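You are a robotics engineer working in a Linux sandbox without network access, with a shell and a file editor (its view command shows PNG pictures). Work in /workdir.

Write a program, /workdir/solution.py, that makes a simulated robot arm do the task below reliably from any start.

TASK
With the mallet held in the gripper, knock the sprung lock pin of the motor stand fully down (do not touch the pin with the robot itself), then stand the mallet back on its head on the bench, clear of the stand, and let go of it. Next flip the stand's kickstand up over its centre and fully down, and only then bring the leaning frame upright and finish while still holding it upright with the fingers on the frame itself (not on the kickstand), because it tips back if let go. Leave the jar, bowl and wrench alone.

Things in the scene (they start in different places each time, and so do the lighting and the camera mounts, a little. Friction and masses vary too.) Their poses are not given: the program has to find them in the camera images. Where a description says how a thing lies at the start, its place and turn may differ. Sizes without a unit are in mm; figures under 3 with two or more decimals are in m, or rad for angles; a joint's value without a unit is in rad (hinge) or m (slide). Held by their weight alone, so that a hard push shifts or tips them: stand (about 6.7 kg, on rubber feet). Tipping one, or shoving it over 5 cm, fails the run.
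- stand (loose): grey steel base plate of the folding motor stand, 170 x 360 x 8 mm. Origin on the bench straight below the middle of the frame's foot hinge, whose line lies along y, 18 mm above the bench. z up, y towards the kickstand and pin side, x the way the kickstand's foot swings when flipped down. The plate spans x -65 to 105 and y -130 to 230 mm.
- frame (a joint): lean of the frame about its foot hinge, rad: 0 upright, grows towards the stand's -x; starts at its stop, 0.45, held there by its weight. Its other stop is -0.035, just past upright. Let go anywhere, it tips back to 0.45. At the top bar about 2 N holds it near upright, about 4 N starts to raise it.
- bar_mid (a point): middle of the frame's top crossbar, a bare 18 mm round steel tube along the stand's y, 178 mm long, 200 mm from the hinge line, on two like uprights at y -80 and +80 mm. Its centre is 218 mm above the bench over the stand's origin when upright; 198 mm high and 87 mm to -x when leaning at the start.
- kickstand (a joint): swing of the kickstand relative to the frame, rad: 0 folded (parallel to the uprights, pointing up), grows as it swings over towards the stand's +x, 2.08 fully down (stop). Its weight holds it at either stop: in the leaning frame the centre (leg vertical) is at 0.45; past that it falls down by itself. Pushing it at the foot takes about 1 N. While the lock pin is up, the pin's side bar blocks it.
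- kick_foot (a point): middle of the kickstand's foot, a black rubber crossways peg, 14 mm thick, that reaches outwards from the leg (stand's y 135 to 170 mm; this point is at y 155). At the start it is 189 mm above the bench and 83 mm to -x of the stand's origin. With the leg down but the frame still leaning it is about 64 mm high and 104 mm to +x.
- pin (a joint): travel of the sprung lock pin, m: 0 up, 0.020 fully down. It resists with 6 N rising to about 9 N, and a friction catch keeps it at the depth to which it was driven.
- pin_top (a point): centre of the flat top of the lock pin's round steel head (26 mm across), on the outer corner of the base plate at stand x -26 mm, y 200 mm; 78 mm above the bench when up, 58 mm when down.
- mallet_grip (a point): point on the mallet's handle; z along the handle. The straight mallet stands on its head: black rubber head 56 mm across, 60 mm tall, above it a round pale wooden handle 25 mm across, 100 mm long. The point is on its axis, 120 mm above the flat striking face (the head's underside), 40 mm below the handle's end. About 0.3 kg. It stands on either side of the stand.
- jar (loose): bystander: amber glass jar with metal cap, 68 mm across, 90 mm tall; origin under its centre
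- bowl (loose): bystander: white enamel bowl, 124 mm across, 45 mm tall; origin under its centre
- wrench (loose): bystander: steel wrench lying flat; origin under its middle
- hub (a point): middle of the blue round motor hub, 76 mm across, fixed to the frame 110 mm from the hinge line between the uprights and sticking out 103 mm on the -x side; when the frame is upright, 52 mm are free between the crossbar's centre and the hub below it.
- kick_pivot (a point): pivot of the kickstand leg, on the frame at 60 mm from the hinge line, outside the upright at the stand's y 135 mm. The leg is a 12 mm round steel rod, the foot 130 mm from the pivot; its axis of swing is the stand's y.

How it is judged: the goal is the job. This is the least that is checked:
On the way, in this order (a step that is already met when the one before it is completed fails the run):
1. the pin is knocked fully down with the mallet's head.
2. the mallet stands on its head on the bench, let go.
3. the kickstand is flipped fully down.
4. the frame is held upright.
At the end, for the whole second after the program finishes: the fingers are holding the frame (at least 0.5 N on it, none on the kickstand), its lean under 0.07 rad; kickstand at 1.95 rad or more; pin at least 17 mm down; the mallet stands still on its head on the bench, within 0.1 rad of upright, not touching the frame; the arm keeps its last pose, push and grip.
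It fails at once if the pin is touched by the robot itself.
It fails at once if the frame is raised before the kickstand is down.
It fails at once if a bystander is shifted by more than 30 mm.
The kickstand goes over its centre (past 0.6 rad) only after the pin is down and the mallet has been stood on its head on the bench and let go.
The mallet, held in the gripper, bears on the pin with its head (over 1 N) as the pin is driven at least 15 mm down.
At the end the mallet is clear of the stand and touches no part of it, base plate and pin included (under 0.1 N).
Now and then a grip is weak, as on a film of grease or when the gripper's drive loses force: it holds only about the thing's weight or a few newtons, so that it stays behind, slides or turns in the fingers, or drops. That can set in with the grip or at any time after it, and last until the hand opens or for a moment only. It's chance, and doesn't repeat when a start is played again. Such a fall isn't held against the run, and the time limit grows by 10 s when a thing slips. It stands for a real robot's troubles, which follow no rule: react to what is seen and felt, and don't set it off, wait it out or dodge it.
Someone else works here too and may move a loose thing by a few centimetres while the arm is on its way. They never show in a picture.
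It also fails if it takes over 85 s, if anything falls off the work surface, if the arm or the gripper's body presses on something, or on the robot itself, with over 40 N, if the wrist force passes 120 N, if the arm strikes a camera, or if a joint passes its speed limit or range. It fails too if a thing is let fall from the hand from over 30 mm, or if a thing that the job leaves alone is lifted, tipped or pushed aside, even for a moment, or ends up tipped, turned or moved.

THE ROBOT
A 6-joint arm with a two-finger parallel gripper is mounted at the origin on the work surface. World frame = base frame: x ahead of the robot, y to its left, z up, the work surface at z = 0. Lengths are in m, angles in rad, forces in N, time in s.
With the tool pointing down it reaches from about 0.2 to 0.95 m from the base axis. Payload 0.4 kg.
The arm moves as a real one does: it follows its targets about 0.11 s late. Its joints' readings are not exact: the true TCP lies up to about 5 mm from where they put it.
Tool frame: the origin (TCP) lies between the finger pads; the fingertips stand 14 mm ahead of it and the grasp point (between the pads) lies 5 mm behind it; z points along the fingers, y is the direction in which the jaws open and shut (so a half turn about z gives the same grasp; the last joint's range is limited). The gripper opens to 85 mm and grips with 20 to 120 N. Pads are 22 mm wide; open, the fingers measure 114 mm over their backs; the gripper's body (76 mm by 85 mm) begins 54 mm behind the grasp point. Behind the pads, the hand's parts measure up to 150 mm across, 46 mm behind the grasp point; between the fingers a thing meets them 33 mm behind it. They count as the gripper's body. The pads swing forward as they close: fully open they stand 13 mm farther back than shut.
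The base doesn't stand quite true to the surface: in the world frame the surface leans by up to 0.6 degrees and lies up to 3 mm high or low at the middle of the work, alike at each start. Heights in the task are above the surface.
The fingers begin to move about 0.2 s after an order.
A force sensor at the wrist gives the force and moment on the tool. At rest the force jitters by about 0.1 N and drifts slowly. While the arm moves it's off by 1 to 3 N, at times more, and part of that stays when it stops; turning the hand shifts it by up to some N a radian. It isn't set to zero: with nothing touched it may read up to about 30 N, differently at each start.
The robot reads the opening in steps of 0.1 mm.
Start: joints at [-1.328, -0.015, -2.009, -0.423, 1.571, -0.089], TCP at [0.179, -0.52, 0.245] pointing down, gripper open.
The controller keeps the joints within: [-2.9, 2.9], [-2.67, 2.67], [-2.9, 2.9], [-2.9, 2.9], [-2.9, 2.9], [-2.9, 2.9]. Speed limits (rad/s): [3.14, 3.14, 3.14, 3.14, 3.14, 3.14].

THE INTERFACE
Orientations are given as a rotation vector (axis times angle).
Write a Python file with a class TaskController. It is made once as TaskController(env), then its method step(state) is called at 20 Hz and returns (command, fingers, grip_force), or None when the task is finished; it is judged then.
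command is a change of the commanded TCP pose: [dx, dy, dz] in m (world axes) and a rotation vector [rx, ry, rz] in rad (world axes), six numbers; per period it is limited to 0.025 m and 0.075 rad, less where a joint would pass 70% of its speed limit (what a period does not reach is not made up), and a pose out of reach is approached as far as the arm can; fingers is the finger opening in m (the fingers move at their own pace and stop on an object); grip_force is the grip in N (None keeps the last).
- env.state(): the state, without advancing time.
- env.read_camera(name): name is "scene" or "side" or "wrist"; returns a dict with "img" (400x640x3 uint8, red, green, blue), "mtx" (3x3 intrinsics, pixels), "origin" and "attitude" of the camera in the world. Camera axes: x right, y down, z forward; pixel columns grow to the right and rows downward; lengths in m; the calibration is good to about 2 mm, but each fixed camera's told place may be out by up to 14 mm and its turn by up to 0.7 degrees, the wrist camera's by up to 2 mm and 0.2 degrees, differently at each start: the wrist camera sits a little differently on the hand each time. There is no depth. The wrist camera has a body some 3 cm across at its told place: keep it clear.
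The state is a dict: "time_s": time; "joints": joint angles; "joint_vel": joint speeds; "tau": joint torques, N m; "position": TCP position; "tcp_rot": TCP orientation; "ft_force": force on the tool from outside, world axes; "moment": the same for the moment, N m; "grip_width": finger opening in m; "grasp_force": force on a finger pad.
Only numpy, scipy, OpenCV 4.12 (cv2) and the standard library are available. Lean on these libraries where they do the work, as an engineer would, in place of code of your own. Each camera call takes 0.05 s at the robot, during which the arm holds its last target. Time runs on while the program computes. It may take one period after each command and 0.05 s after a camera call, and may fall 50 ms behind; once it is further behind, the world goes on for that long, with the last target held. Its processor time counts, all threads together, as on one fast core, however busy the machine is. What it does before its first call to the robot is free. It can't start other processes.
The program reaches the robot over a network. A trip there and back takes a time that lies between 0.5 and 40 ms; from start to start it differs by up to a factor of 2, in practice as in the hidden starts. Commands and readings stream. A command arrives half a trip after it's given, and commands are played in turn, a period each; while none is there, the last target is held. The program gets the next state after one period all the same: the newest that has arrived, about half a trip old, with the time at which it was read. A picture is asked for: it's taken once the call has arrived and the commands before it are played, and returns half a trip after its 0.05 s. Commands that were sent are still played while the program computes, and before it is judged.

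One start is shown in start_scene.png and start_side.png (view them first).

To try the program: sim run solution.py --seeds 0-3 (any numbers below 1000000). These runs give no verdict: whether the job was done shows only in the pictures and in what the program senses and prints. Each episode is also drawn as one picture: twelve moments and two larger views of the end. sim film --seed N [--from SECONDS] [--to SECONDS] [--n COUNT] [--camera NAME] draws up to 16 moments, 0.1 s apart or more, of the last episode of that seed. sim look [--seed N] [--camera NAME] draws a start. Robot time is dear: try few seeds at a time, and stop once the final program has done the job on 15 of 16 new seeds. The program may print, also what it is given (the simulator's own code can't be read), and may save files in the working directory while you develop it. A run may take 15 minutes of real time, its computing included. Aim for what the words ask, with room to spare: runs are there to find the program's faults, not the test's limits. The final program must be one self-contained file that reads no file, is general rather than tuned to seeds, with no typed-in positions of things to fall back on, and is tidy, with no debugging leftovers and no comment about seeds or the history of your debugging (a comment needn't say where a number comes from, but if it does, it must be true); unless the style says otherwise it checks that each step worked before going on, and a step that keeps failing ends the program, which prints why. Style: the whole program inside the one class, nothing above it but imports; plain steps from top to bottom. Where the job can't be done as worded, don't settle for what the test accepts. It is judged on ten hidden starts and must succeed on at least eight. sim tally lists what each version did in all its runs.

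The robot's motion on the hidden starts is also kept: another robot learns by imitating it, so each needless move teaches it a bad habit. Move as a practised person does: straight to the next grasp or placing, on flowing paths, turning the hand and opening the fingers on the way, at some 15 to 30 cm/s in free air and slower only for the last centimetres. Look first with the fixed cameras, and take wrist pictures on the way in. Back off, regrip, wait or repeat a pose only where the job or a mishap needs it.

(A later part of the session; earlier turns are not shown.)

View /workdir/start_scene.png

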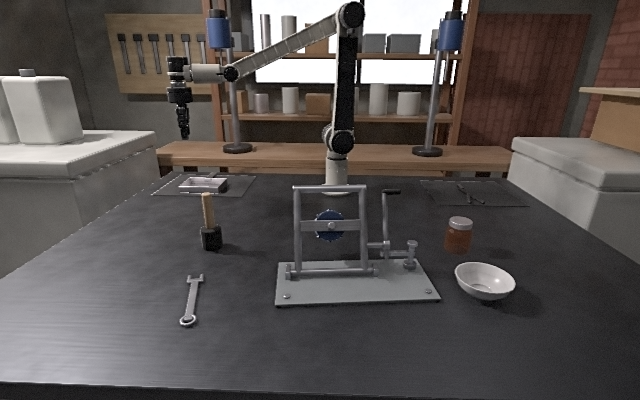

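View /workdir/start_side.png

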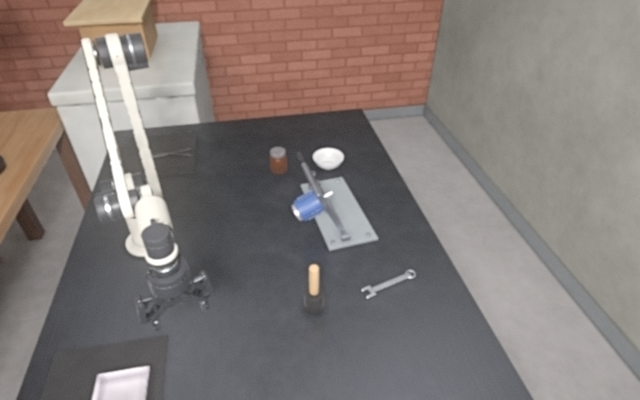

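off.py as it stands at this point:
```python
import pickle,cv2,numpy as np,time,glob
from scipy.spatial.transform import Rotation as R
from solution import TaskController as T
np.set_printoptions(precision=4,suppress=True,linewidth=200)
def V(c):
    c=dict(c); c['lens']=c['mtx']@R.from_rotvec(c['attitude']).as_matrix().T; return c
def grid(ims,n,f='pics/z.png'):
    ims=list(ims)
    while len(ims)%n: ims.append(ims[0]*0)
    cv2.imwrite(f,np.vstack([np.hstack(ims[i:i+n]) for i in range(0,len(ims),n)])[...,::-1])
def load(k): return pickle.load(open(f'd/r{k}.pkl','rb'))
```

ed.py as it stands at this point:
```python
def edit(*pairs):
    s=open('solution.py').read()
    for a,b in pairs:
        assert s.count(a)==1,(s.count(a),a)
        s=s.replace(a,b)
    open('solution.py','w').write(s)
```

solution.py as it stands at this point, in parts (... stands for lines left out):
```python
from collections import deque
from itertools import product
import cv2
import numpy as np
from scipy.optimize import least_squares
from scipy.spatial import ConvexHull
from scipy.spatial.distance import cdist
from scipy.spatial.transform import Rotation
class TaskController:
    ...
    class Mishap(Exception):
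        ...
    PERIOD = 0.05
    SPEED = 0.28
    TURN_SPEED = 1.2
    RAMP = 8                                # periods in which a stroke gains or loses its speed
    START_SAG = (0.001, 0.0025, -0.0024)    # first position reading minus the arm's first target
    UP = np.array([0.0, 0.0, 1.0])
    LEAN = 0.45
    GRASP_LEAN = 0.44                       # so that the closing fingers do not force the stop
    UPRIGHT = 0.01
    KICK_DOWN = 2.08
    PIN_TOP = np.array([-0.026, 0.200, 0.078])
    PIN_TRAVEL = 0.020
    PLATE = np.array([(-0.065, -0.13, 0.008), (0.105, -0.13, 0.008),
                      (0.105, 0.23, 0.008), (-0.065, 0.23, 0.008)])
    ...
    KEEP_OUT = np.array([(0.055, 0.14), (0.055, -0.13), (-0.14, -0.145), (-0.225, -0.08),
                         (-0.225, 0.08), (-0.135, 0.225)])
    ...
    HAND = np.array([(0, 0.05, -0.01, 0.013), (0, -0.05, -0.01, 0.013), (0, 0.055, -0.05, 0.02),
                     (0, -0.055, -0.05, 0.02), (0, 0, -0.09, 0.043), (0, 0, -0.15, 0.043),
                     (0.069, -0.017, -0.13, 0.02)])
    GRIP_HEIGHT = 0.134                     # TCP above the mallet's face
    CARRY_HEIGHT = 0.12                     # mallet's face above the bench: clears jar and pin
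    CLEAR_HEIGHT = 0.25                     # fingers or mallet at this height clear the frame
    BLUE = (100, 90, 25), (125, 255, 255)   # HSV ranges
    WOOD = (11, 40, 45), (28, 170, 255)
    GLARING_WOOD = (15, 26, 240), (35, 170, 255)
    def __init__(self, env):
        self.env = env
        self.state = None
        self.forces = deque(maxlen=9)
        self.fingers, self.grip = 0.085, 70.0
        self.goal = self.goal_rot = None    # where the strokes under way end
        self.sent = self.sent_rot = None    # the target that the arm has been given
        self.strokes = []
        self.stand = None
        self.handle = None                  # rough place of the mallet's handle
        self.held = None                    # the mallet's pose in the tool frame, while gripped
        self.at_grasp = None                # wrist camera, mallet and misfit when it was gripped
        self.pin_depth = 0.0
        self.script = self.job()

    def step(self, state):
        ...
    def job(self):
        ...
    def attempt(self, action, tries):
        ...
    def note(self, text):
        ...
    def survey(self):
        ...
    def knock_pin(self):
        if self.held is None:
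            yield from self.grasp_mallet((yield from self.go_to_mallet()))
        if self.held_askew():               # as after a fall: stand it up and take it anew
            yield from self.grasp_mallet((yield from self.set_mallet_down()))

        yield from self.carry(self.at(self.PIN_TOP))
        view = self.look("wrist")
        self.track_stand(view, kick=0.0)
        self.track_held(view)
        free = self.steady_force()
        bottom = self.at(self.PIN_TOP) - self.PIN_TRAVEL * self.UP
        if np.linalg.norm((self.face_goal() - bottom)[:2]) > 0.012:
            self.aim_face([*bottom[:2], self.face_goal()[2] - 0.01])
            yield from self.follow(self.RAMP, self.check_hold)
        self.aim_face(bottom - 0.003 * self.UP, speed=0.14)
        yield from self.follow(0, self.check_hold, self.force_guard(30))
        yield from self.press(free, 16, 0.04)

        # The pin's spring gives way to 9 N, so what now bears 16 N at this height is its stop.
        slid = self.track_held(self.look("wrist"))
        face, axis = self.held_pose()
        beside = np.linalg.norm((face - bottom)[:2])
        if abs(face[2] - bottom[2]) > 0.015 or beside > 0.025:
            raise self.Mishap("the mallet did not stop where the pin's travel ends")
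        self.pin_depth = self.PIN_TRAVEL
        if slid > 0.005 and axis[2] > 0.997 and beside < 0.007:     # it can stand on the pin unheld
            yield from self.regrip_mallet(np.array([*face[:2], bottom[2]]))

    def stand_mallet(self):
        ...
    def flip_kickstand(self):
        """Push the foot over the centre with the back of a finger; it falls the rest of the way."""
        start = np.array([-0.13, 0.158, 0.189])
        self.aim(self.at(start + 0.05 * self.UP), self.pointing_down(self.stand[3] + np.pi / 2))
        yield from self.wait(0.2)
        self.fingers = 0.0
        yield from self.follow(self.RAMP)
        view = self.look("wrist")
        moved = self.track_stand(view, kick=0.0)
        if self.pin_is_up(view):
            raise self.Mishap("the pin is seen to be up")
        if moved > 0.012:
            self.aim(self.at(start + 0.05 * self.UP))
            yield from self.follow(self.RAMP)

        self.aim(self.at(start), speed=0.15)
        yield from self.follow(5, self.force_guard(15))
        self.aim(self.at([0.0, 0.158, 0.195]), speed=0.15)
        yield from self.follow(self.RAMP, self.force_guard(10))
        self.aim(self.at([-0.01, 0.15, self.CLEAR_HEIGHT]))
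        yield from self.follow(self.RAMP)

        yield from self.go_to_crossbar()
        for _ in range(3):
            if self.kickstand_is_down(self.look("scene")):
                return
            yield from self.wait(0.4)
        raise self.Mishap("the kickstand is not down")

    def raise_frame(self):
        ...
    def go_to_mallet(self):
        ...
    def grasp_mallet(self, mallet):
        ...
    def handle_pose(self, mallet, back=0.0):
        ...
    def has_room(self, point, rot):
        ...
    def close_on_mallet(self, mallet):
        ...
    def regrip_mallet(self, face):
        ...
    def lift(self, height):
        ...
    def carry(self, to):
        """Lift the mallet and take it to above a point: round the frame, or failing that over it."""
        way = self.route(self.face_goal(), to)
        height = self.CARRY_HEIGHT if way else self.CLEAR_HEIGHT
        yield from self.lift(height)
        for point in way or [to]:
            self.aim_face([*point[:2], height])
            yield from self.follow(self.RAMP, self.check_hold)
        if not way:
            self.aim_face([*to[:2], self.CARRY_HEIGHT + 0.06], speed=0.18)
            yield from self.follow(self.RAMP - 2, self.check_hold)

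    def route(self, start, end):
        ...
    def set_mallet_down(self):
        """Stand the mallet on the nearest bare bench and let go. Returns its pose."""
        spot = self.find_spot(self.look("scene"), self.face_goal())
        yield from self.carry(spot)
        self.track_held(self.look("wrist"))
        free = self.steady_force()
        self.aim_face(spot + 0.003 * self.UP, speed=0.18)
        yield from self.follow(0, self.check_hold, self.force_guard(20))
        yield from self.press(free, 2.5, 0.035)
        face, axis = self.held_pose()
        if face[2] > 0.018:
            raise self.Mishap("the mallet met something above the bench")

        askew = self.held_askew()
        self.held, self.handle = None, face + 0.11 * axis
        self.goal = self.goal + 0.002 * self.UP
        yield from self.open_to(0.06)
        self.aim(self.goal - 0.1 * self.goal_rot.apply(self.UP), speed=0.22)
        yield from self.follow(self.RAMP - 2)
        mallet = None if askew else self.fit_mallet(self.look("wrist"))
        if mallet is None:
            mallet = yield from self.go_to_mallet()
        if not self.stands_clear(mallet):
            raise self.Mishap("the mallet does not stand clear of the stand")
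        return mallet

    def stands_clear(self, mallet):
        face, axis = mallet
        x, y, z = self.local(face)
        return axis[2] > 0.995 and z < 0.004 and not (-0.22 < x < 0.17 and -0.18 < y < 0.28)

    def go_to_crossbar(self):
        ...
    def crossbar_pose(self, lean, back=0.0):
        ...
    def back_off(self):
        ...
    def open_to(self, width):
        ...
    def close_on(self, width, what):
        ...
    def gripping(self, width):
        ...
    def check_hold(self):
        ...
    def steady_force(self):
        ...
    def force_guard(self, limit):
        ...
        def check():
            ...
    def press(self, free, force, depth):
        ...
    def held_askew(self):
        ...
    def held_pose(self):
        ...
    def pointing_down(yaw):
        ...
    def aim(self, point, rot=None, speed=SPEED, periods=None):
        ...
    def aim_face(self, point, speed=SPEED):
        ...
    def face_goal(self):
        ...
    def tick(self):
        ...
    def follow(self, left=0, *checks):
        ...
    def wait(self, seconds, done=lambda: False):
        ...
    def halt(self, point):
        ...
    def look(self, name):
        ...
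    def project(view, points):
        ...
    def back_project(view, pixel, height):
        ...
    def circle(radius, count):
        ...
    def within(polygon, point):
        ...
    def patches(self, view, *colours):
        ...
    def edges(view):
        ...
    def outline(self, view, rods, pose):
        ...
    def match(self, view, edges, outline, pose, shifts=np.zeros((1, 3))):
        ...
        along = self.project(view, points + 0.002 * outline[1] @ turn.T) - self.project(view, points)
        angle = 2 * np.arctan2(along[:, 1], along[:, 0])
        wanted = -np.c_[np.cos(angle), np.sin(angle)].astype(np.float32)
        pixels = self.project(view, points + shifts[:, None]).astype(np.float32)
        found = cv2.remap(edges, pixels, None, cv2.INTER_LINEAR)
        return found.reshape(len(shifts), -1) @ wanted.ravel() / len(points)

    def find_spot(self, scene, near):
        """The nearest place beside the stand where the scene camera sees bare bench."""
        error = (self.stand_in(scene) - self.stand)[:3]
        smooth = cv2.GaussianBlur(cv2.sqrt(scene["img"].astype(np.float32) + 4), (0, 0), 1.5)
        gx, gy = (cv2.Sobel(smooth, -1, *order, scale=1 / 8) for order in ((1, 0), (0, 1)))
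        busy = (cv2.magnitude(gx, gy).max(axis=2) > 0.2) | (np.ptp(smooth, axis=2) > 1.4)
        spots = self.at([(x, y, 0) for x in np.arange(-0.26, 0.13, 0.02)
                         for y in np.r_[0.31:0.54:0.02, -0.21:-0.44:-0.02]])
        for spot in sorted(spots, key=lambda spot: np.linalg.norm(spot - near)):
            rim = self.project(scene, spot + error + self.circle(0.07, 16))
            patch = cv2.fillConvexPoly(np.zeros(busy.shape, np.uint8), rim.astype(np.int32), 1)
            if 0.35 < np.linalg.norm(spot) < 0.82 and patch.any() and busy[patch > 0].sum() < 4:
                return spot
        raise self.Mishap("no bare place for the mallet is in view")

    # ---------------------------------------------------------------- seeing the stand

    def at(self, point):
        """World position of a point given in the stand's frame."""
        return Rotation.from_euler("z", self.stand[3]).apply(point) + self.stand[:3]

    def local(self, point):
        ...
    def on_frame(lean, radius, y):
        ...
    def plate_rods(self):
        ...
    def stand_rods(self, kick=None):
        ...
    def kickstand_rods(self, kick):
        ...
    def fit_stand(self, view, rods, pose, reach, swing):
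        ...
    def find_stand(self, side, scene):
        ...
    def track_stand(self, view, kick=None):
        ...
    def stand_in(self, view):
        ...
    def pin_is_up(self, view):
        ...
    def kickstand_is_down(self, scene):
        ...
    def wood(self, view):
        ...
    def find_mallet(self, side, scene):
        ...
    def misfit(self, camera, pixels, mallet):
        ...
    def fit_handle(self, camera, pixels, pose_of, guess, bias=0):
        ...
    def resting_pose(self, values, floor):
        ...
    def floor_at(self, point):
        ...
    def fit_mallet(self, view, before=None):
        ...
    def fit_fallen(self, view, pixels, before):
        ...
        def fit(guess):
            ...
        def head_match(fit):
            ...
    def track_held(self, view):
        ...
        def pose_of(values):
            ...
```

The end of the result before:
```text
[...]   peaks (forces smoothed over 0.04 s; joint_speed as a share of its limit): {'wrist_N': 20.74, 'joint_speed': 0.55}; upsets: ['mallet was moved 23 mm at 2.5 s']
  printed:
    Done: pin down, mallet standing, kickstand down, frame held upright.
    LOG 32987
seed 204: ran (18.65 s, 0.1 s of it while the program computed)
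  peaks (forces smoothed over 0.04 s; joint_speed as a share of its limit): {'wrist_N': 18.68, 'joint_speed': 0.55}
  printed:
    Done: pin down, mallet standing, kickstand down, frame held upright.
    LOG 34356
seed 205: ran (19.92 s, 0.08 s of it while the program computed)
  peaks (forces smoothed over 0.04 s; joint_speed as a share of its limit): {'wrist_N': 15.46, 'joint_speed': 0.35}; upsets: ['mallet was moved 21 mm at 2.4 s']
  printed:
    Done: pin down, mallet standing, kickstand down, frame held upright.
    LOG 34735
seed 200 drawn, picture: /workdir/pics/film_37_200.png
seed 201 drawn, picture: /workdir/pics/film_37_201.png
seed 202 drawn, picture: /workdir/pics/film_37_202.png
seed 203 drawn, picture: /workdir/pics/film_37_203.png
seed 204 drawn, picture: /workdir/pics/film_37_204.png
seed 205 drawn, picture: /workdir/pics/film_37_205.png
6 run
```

```bash
cd /workdir; cat > mo.py <<'E'
from off import *
import sys
t=T(None);ims=[]
for k in sys.argv[1:]:
    log,pics=load(k)
    tt=np.array([l[0]['time_s'] for l in log]);P=np.array([l[0]['position'] for l in log]);w=np.array([l[0]['grip_width'] for l in log])
    v=np.linalg.norm(np.diff(P,axis=0),axis=1)/np.maximum(np.diff(tt),1e-3)
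    im=np.full((300,1900,3),255,np.uint8)
    def pl(x,y,c): cv2.polylines(im,[np.c_[x,y].astype(np.int32)],0,c,1,cv2.LINE_AA)
    for y in(.1,.2,.3): pl([0,1500],[290-y*800]*2,(220,220,220))
    pl(tt[1:]*75,290-v*800,(0,0,255));pl(tt*75,290-P[:,2]*800,(0,150,0));pl(tt*75,290-w*800,(255,0,0))
    for p in pics: cv2.circle(im,(int(p[2]['time_s']*75),295),3,(0,0,0),-1)
    t.stand=pics[-1][4];L=t.local(P);pl(1700+L[:,1]*350,200+L[:,0]*350,(0,0,0));Q=t.PLATE[[0,1,2,3,0]];pl(1700+Q[:,1]*350,200+Q[:,0]*350,(255,0,0))
    ims.append(im)
    S=[p[4] for p in pics if p[4] is not None];U=[S[0]]+[b for a,b in zip(S,S[1:]) if (a!=b).any()]
    print(k,[np.r_[t.local(u[:3])[:2]*1e3,(u[3]-t.stand[3])*1e3].round().tolist() for u in U],'max step ms',int(max(l[3] for l in log[1:])*1e3))
grid(ims,1)
E
python3 mo.py 34986 37161 37084 32987 34356 34735; python3 - <<'E'
from off import *
t=T(None)
log,pics=load('35200')
for i,(n,c,st,fn,S,h) in enumerate(pics[:-1]):
    if (pics[i+1][4] is not None) and S is not None and (S!=pics[i+1][4]).any(): print(fn,S,pics[i+1][4])
E
```

View /workdir/pics/z.png

```text
34986 [[0.0, 10.0, 0.0], [1.0, 6.0, 5.0], [4.0, 5.0, 10.0], [0.0, 0.0, 0.0]] max step ms 72
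37161 [[7.0, 19.0, 11.0], [0.0, 1.0, 5.0], [0.0, 1.0, 5.0], [0.0, 0.0, 0.0]] max step ms 78
37084 [[9.0, 14.0, 5.0], [-0.0, 2.0, 5.0], [1.0, 2.0, 0.0], [0.0, 0.0, 0.0]] max step ms 90
32987 [[13.0, -3.0, -0.0], [1.0, -0.0, -0.0], [1.0, 1.0, 5.0], [0.0, 0.0, 0.0]] max step ms 92
34356 [[7.0, 0.0, -11.0], [0.0, 0.0, -5.0], [-0.0, -1.0, -5.0], [0.0, 0.0, 0.0]] max step ms 95
34735 [[-7.0, 4.0, -5.0], [5.0, -0.0, 5.0], [2.0, 2.0, 5.0], [0.0, 0.0, 0.0]] max step ms 92
knock_pin [0.5293 0.023  0.     0.0367] [0.536  0.0297 0.     0.0262]
flip_kickstand [0.536  0.0297 0.     0.0262] [0.5413 0.023  0.     0.0367]
go_to_crossbar [0.5413 0.023  0.     0.0367] [0.5413 0.0215 0.     0.0315]
```

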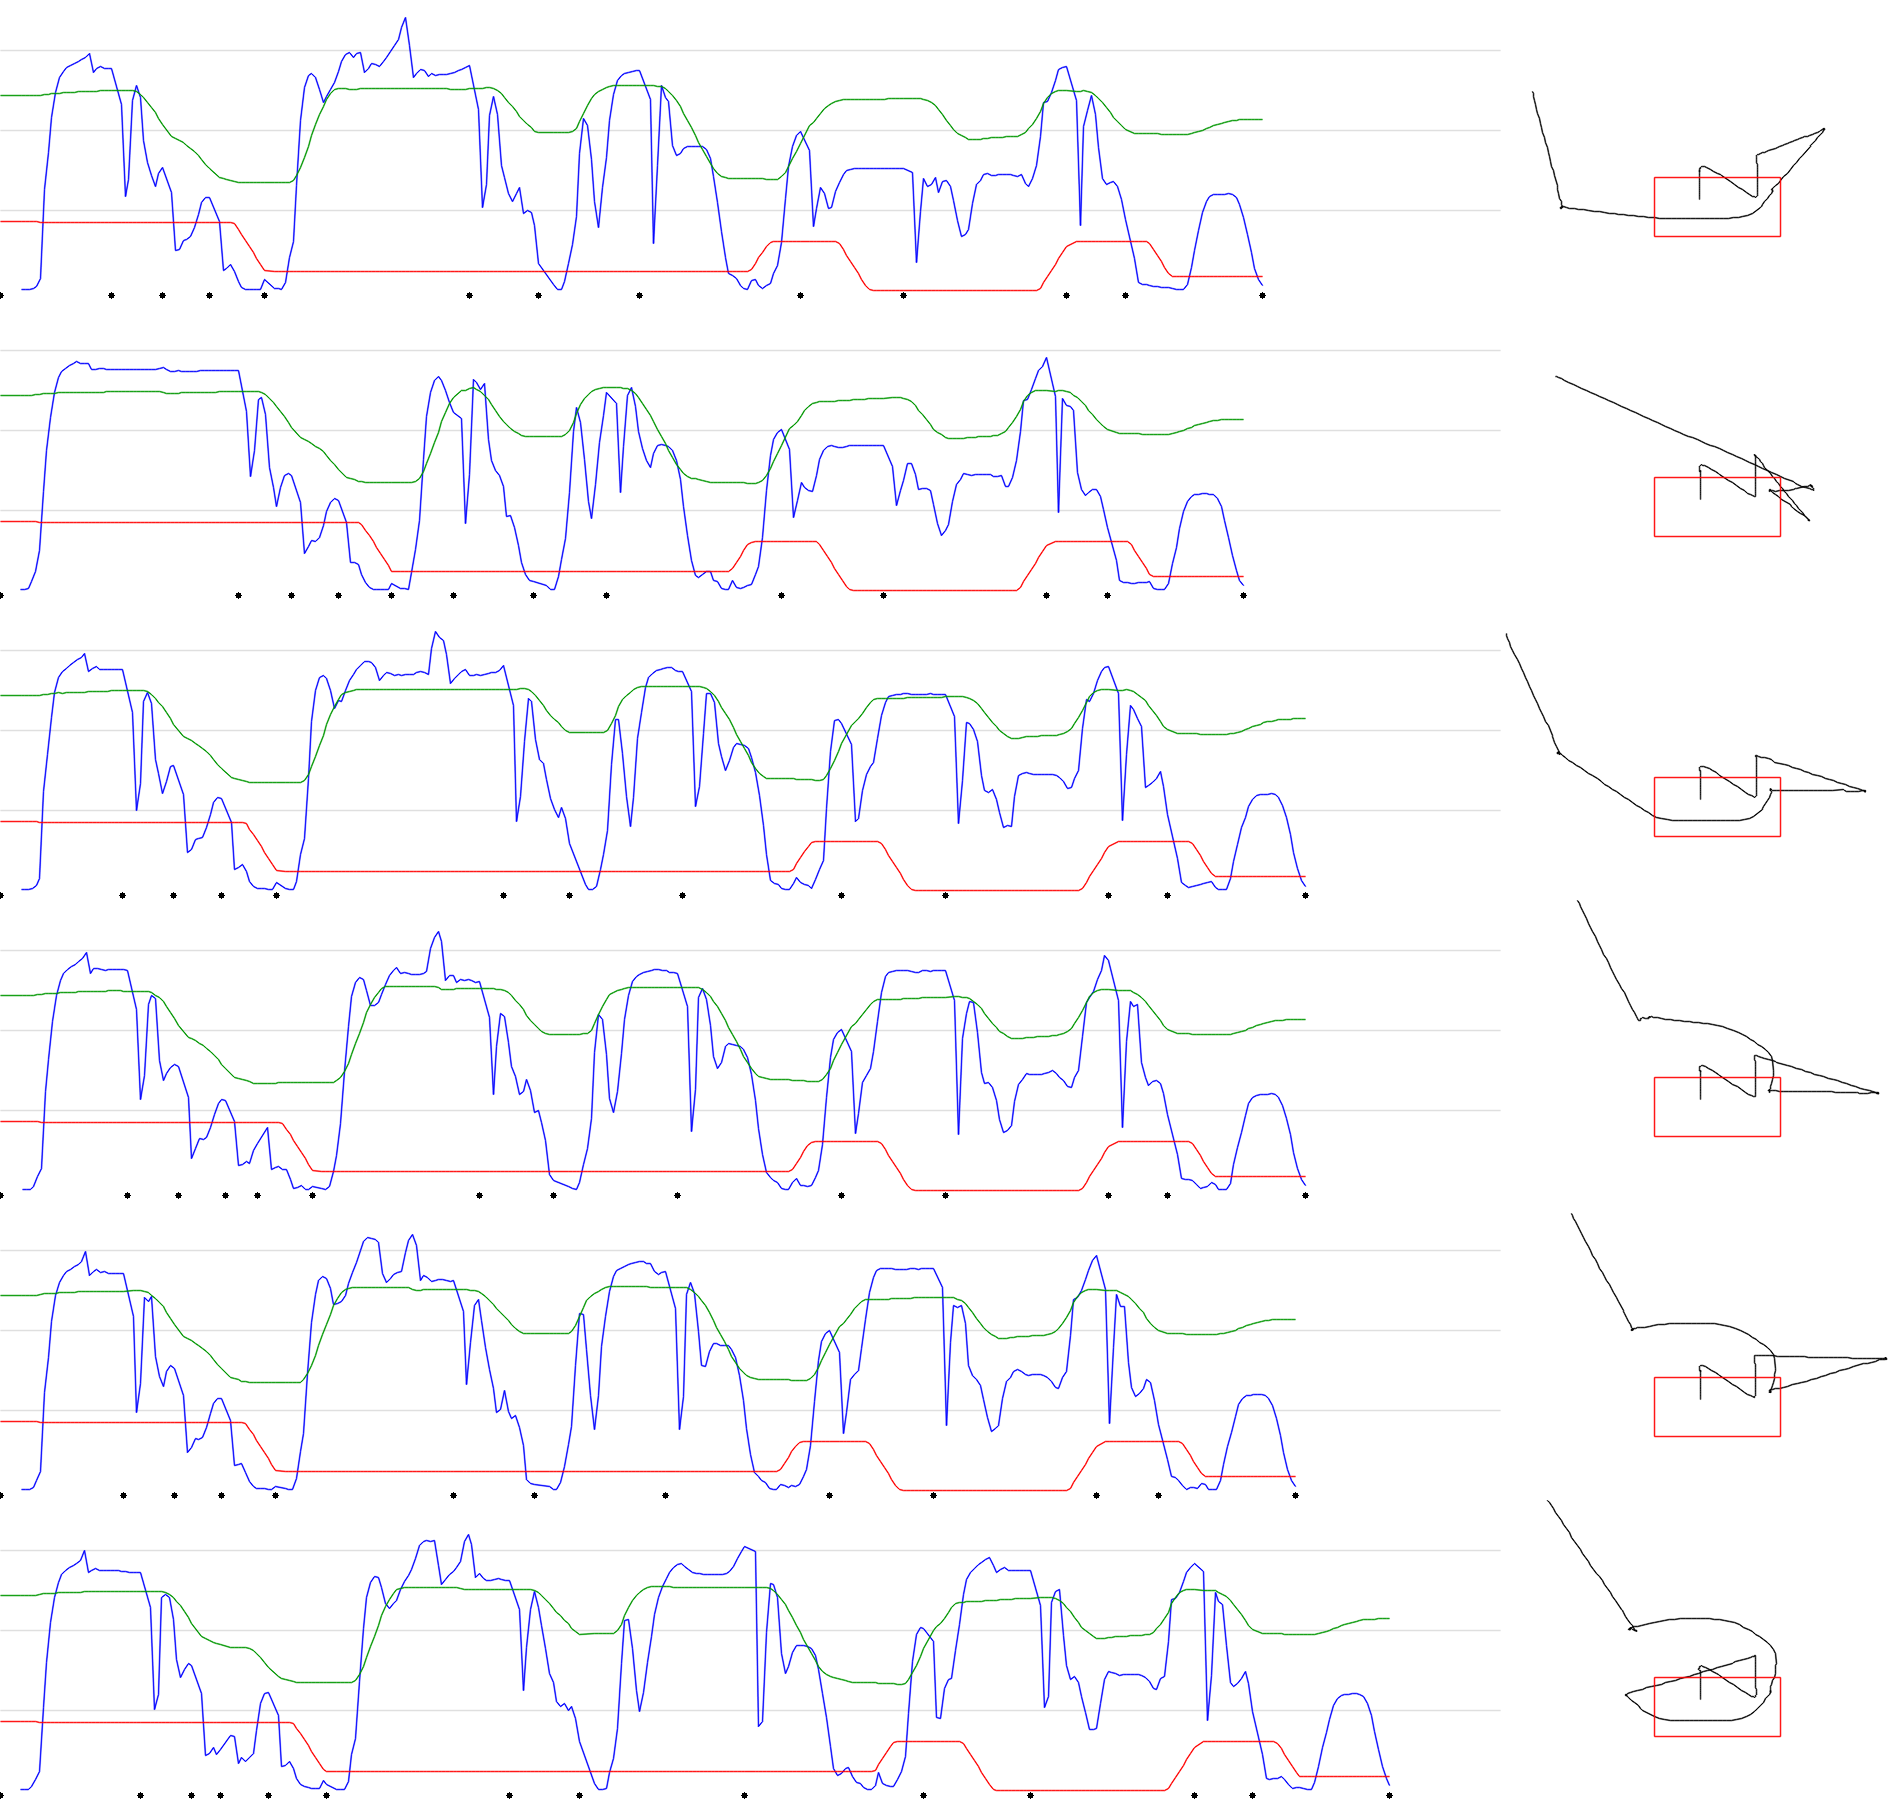

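```bash
cd /workdir; cat > t11.py <<'E'
from off import *
t=T(None);ims=[]
for k in '34986 37084 32987 34356 34735'.split():
    log,pics=load(k)
    i=[i for i,p in enumerate(pics) if p[0]=='scene' and p[3]=='set_mallet_down'][0]
    for j,sg in((i,1.5),(i-2,4),(i-1,4)):
        b=V(pics[j][1]);t.stand=pics[i][4]
        smooth = cv2.GaussianBlur(cv2.sqrt(b["img"].astype(np.float32) + 4), (0, 0), sg)
        gx, gy = (cv2.Sobel(smooth, -1, *order, scale=1 / 8) for order in ((1, 0), (0, 1)))
        busy = (cv2.magnitude(gx, gy).max(axis=2) > 0.3/sg)|(np.ptp(smooth,axis=2)>1.4)
        im=b['img'].copy();im[busy,0]=255
        for u in t.project(b,t.at([(x,y,0) for x in(-.2,-.1,0,.1,.2) for y in(.3,.4,.5)])): cv2.circle(im,tuple(u.astype(int).tolist()),2,(0,255,0),-1)
        ims.append(im)
grid(ims,3)
E
python3 t11.py
```

View /workdir/pics/z.png

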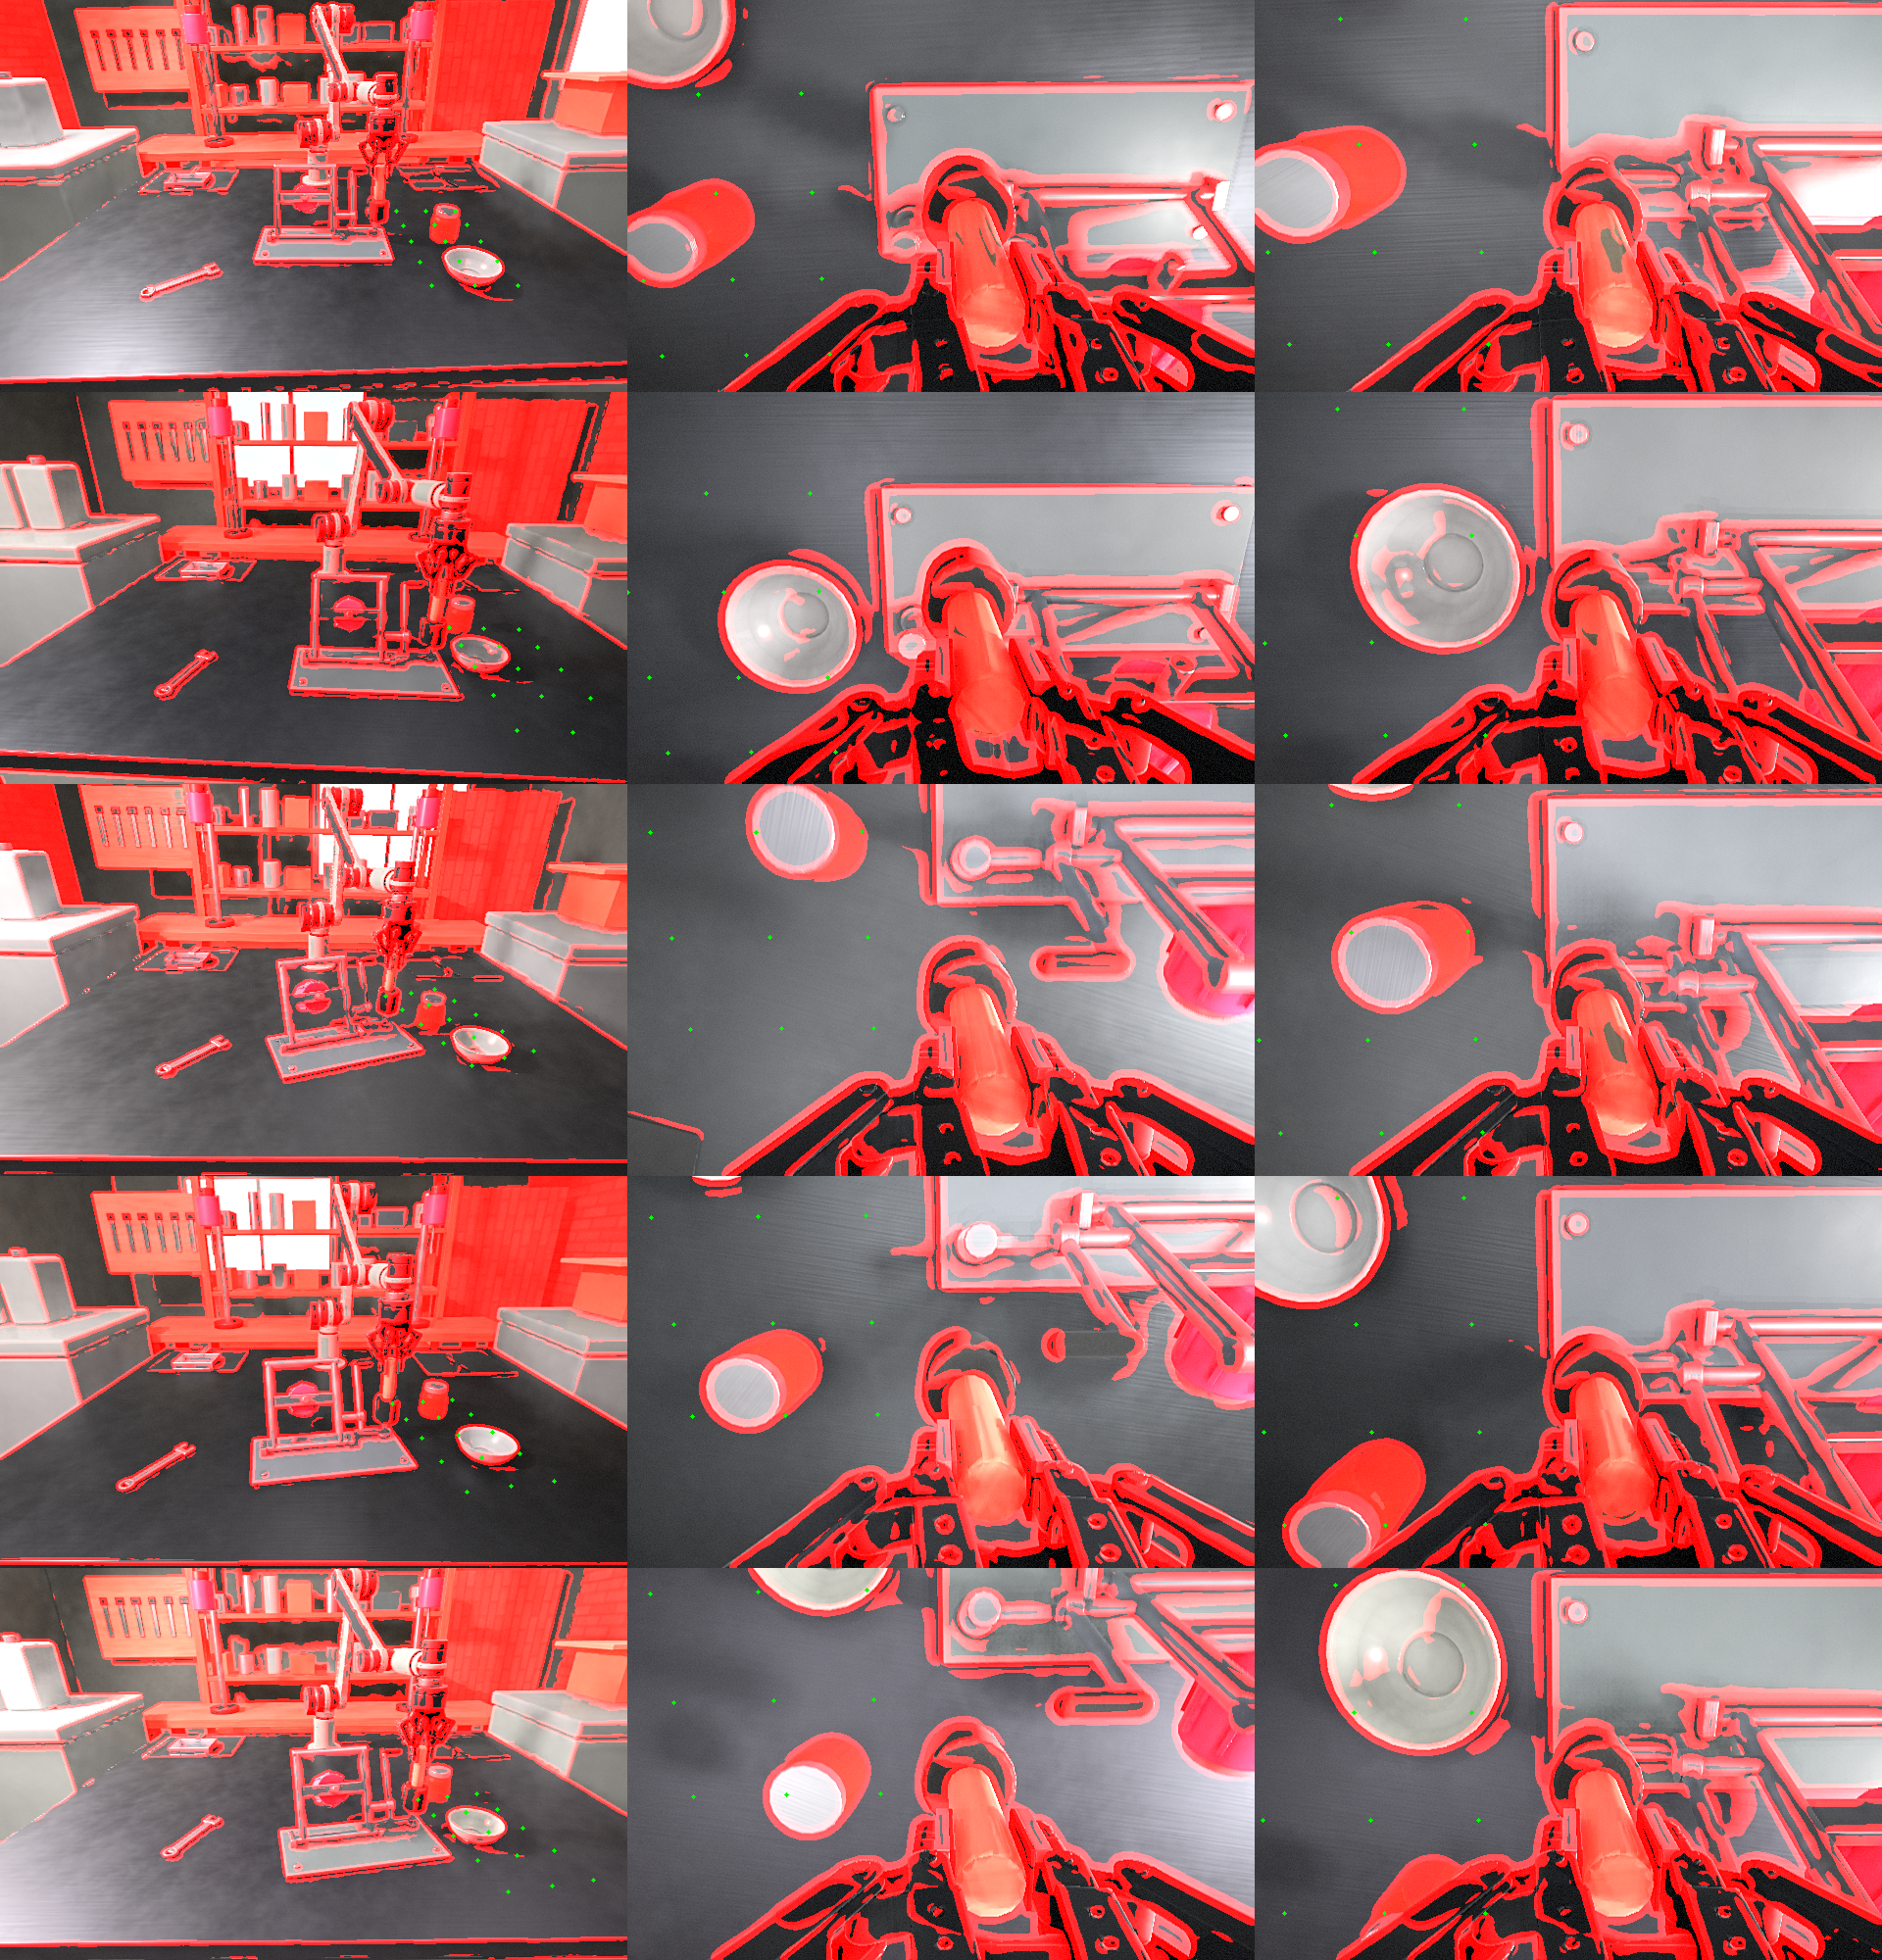

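```bash
cd /workdir; cat > e8.py <<'E'
from ed import edit
s=open('solution.py').read()
def between(a,b): return s[s.index(a):s.index(b) if b else None]
edit(
(between('    def find_spot','    # ---------------------------------------------------------------- seeing the stand'),
'''    def find_spot(self, near):
        """The nearest place beside the stand that is seen to be bare bench."""
        spots = [spot for view in self.pin_views for spot in self.bare_spots(view, 4.0, 0.056)]
        if not spots:
            scene = self.look("scene")
            spots = self.bare_spots(scene, 1.5, 0.066, (self.stand_in(scene) - self.stand)[:3])
        if not len(spots):
            raise self.Mishap("no bare place for the mallet is in view")
        return spots[np.linalg.norm(spots - near, axis=1).argmin()]

    def bare_spots(self, view, blur, radius, error=0.0):
        """Places beside the stand and in reach, with no edge, colour or white within the radius."""
        smooth = cv2.GaussianBlur(cv2.sqrt(view["img"].astype(np.float32) + 4), (0, 0), blur)
        red, green, blue = cv2.split(smooth)
        high, low = np.maximum.reduce([red, green, blue]), np.minimum.reduce([red, green, blue])
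        gx, gy = (cv2.Sobel(high, -1, *order, scale=1 / 8) for order in ((1, 0), (0, 1)))
        bare = (cv2.magnitude(gx, gy) < 0.3 / blur) & (high - low < 1.4) & (low < 13)
        cell = 0.004
        x, y = np.mgrid[-0.34:0.28:cell, -0.5:0.6:cell]
        places = self.at(np.c_[x.ravel(), y.ravel(), np.zeros(x.size)]).reshape(*x.shape, 3)
        pixels = self.project(view, places + error).astype(np.float32)
        plan = np.pad(cv2.remap(bare.astype(np.uint8), pixels, None, cv2.INTER_NEAREST), 1)
        room = cell * cv2.distanceTransform(plan, cv2.DIST_L2, 5)[1:-1, 1:-1]
        reach = np.linalg.norm(places, axis=2)
        return places[(room > radius) & ((y > 0.295) | (y < -0.2)) & (reach > 0.35) & (reach < 0.82)]

'''),
('self.find_spot(self.look("scene"), self.face_goal())','self.find_spot(self.face_goal())'),
('''        self.pin_depth = 0.0
''','''        self.pin_depth = 0.0
        self.pin_views = []                 # wrist pictures from the pin; they show the bench by it
'''),
('''        slid = self.track_held(self.look("wrist"))
''','''        self.pin_views = [view, self.look("wrist")]
        slid = self.track_held(self.pin_views[1])
'''),
("-0.18 < y < 0.28","-0.175 < y < 0.275"),
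('''            self.aim_face([*point[:2], height])
            yield from self.follow(self.RAMP, self.check_hold)
''','''            self.aim_face([*point[:2], height])
            yield from self.follow(self.RAMP - 1, self.check_hold)
'''),
('''        self.aim(self.at(start + 0.05 * self.UP), self.pointing''','''        above = [*start[:2], self.CLEAR_HEIGHT - 0.005]
        self.aim(self.at(above), self.pointing'''),
("self.aim(self.at(start + 0.05 * self.UP))","self.aim(self.at(above))"),
('''        spots = [spot for view in self.pin_views for spot in self.bare_spots(view, 4.0, 0.056)]
        if not spots:
''','''        seen = [self.bare_spots(view, 4.0, 0.056) for view in self.pin_views]
        spots = np.vstack([np.empty((0, 3)), *seen])
        if not len(spots):
'''),
)
E
python3 e8.py; cat > t12.py <<'E'
from off import *
t=T(None);ims=[]
for k in '34986 37161 37084 32987 34356 34735 35534 34188 34786 37219 36591 34819 36943 35200 35613 34415'.split():
    log,pics=load(k)
    i=[i for i,p in enumerate(pics) if p[0]=='scene' and p[3]=='set_mallet_down'][-1]
    t.stand=pics[i][4];sc=V(pics[i][1]);t.look=lambda n:sc
    t.pin_views=[V(pics[j][1]) for j in(i-2,i-1)];t0=time.time();s=t.find_spot(t.at(t.PIN_TOP));dt=time.time()-t0
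    n=[len(t.bare_spots(v,4.,.056)) for v in t.pin_views];v=t.pin_views[0]
    t.pin_views=[];s2=t.find_spot(t.at(t.PIN_TOP));print(k,n,t.local(s),t.local(s2),int(dt*1e3))
    for b,sl in((v,np.s_[:,:400]),(sc,np.s_[150:350,340:540])):
        im=b['img'].copy();cv2.polylines(im,[t.project(b,s+t.circle(.028,16)).astype(np.int32)],1,(0,255,0));ims.append(cv2.resize(im[sl],(240,240)))
grid(ims,8)
E
python3 t12.py
```

View /workdir/pics/z.png

```text
34986 [410, 390] [-0.032  0.296  0.   ] [0.028 0.308 0.   ] 20
37161 [1887, 1351] [0.032 0.3   0.   ] [0.048 0.308 0.   ] 19
37084 [208, 206] [-0.148  0.404  0.   ] [-0.008  0.46   0.   ] 16
32987 [2034, 185] [-0.088  0.296  0.   ] [-0.028  0.488  0.   ] 15
34356 [414, 423] [-0.052  0.3    0.   ] [-0.024  0.312  0.   ] 16
34735 [907, 234] [-0.08  0.3   0.  ] [-0.168  0.484  0.   ] 14
35534 [1555, 186] [0.032 0.3   0.   ] [-0.116  0.484  0.   ] 15
34188 [1707, 1344] [-0.056  0.296  0.   ] [-0.112  0.3    0.   ] 15
34786 [863, 495] [-0.028  0.3    0.   ] [0.012 0.308 0.   ] 15
37219 [1263, 1087] [0.004 0.296 0.   ] [0.064 0.308 0.   ] 16
36591 [1412, 1026] [-0.064  0.3    0.   ] [0.052 0.32  0.   ] 16
34819 [290, 98] [-0.064  0.3    0.   ] [0.092 0.308 0.   ] 15
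36943 [1943, 881] [-0.06   0.296  0.   ] [-0.088  0.32   0.   ] 16
35200 [371, 360] [-0.08   0.296  0.   ] [0.208 0.296 0.   ] 15
35613 [1134, 1343] [-0.028  0.296  0.   ] [0.072 0.312 0.   ] 13
34415 [939, 1228] [-0.028  0.296  0.   ] [0.12  0.436 0.   ] 12
```

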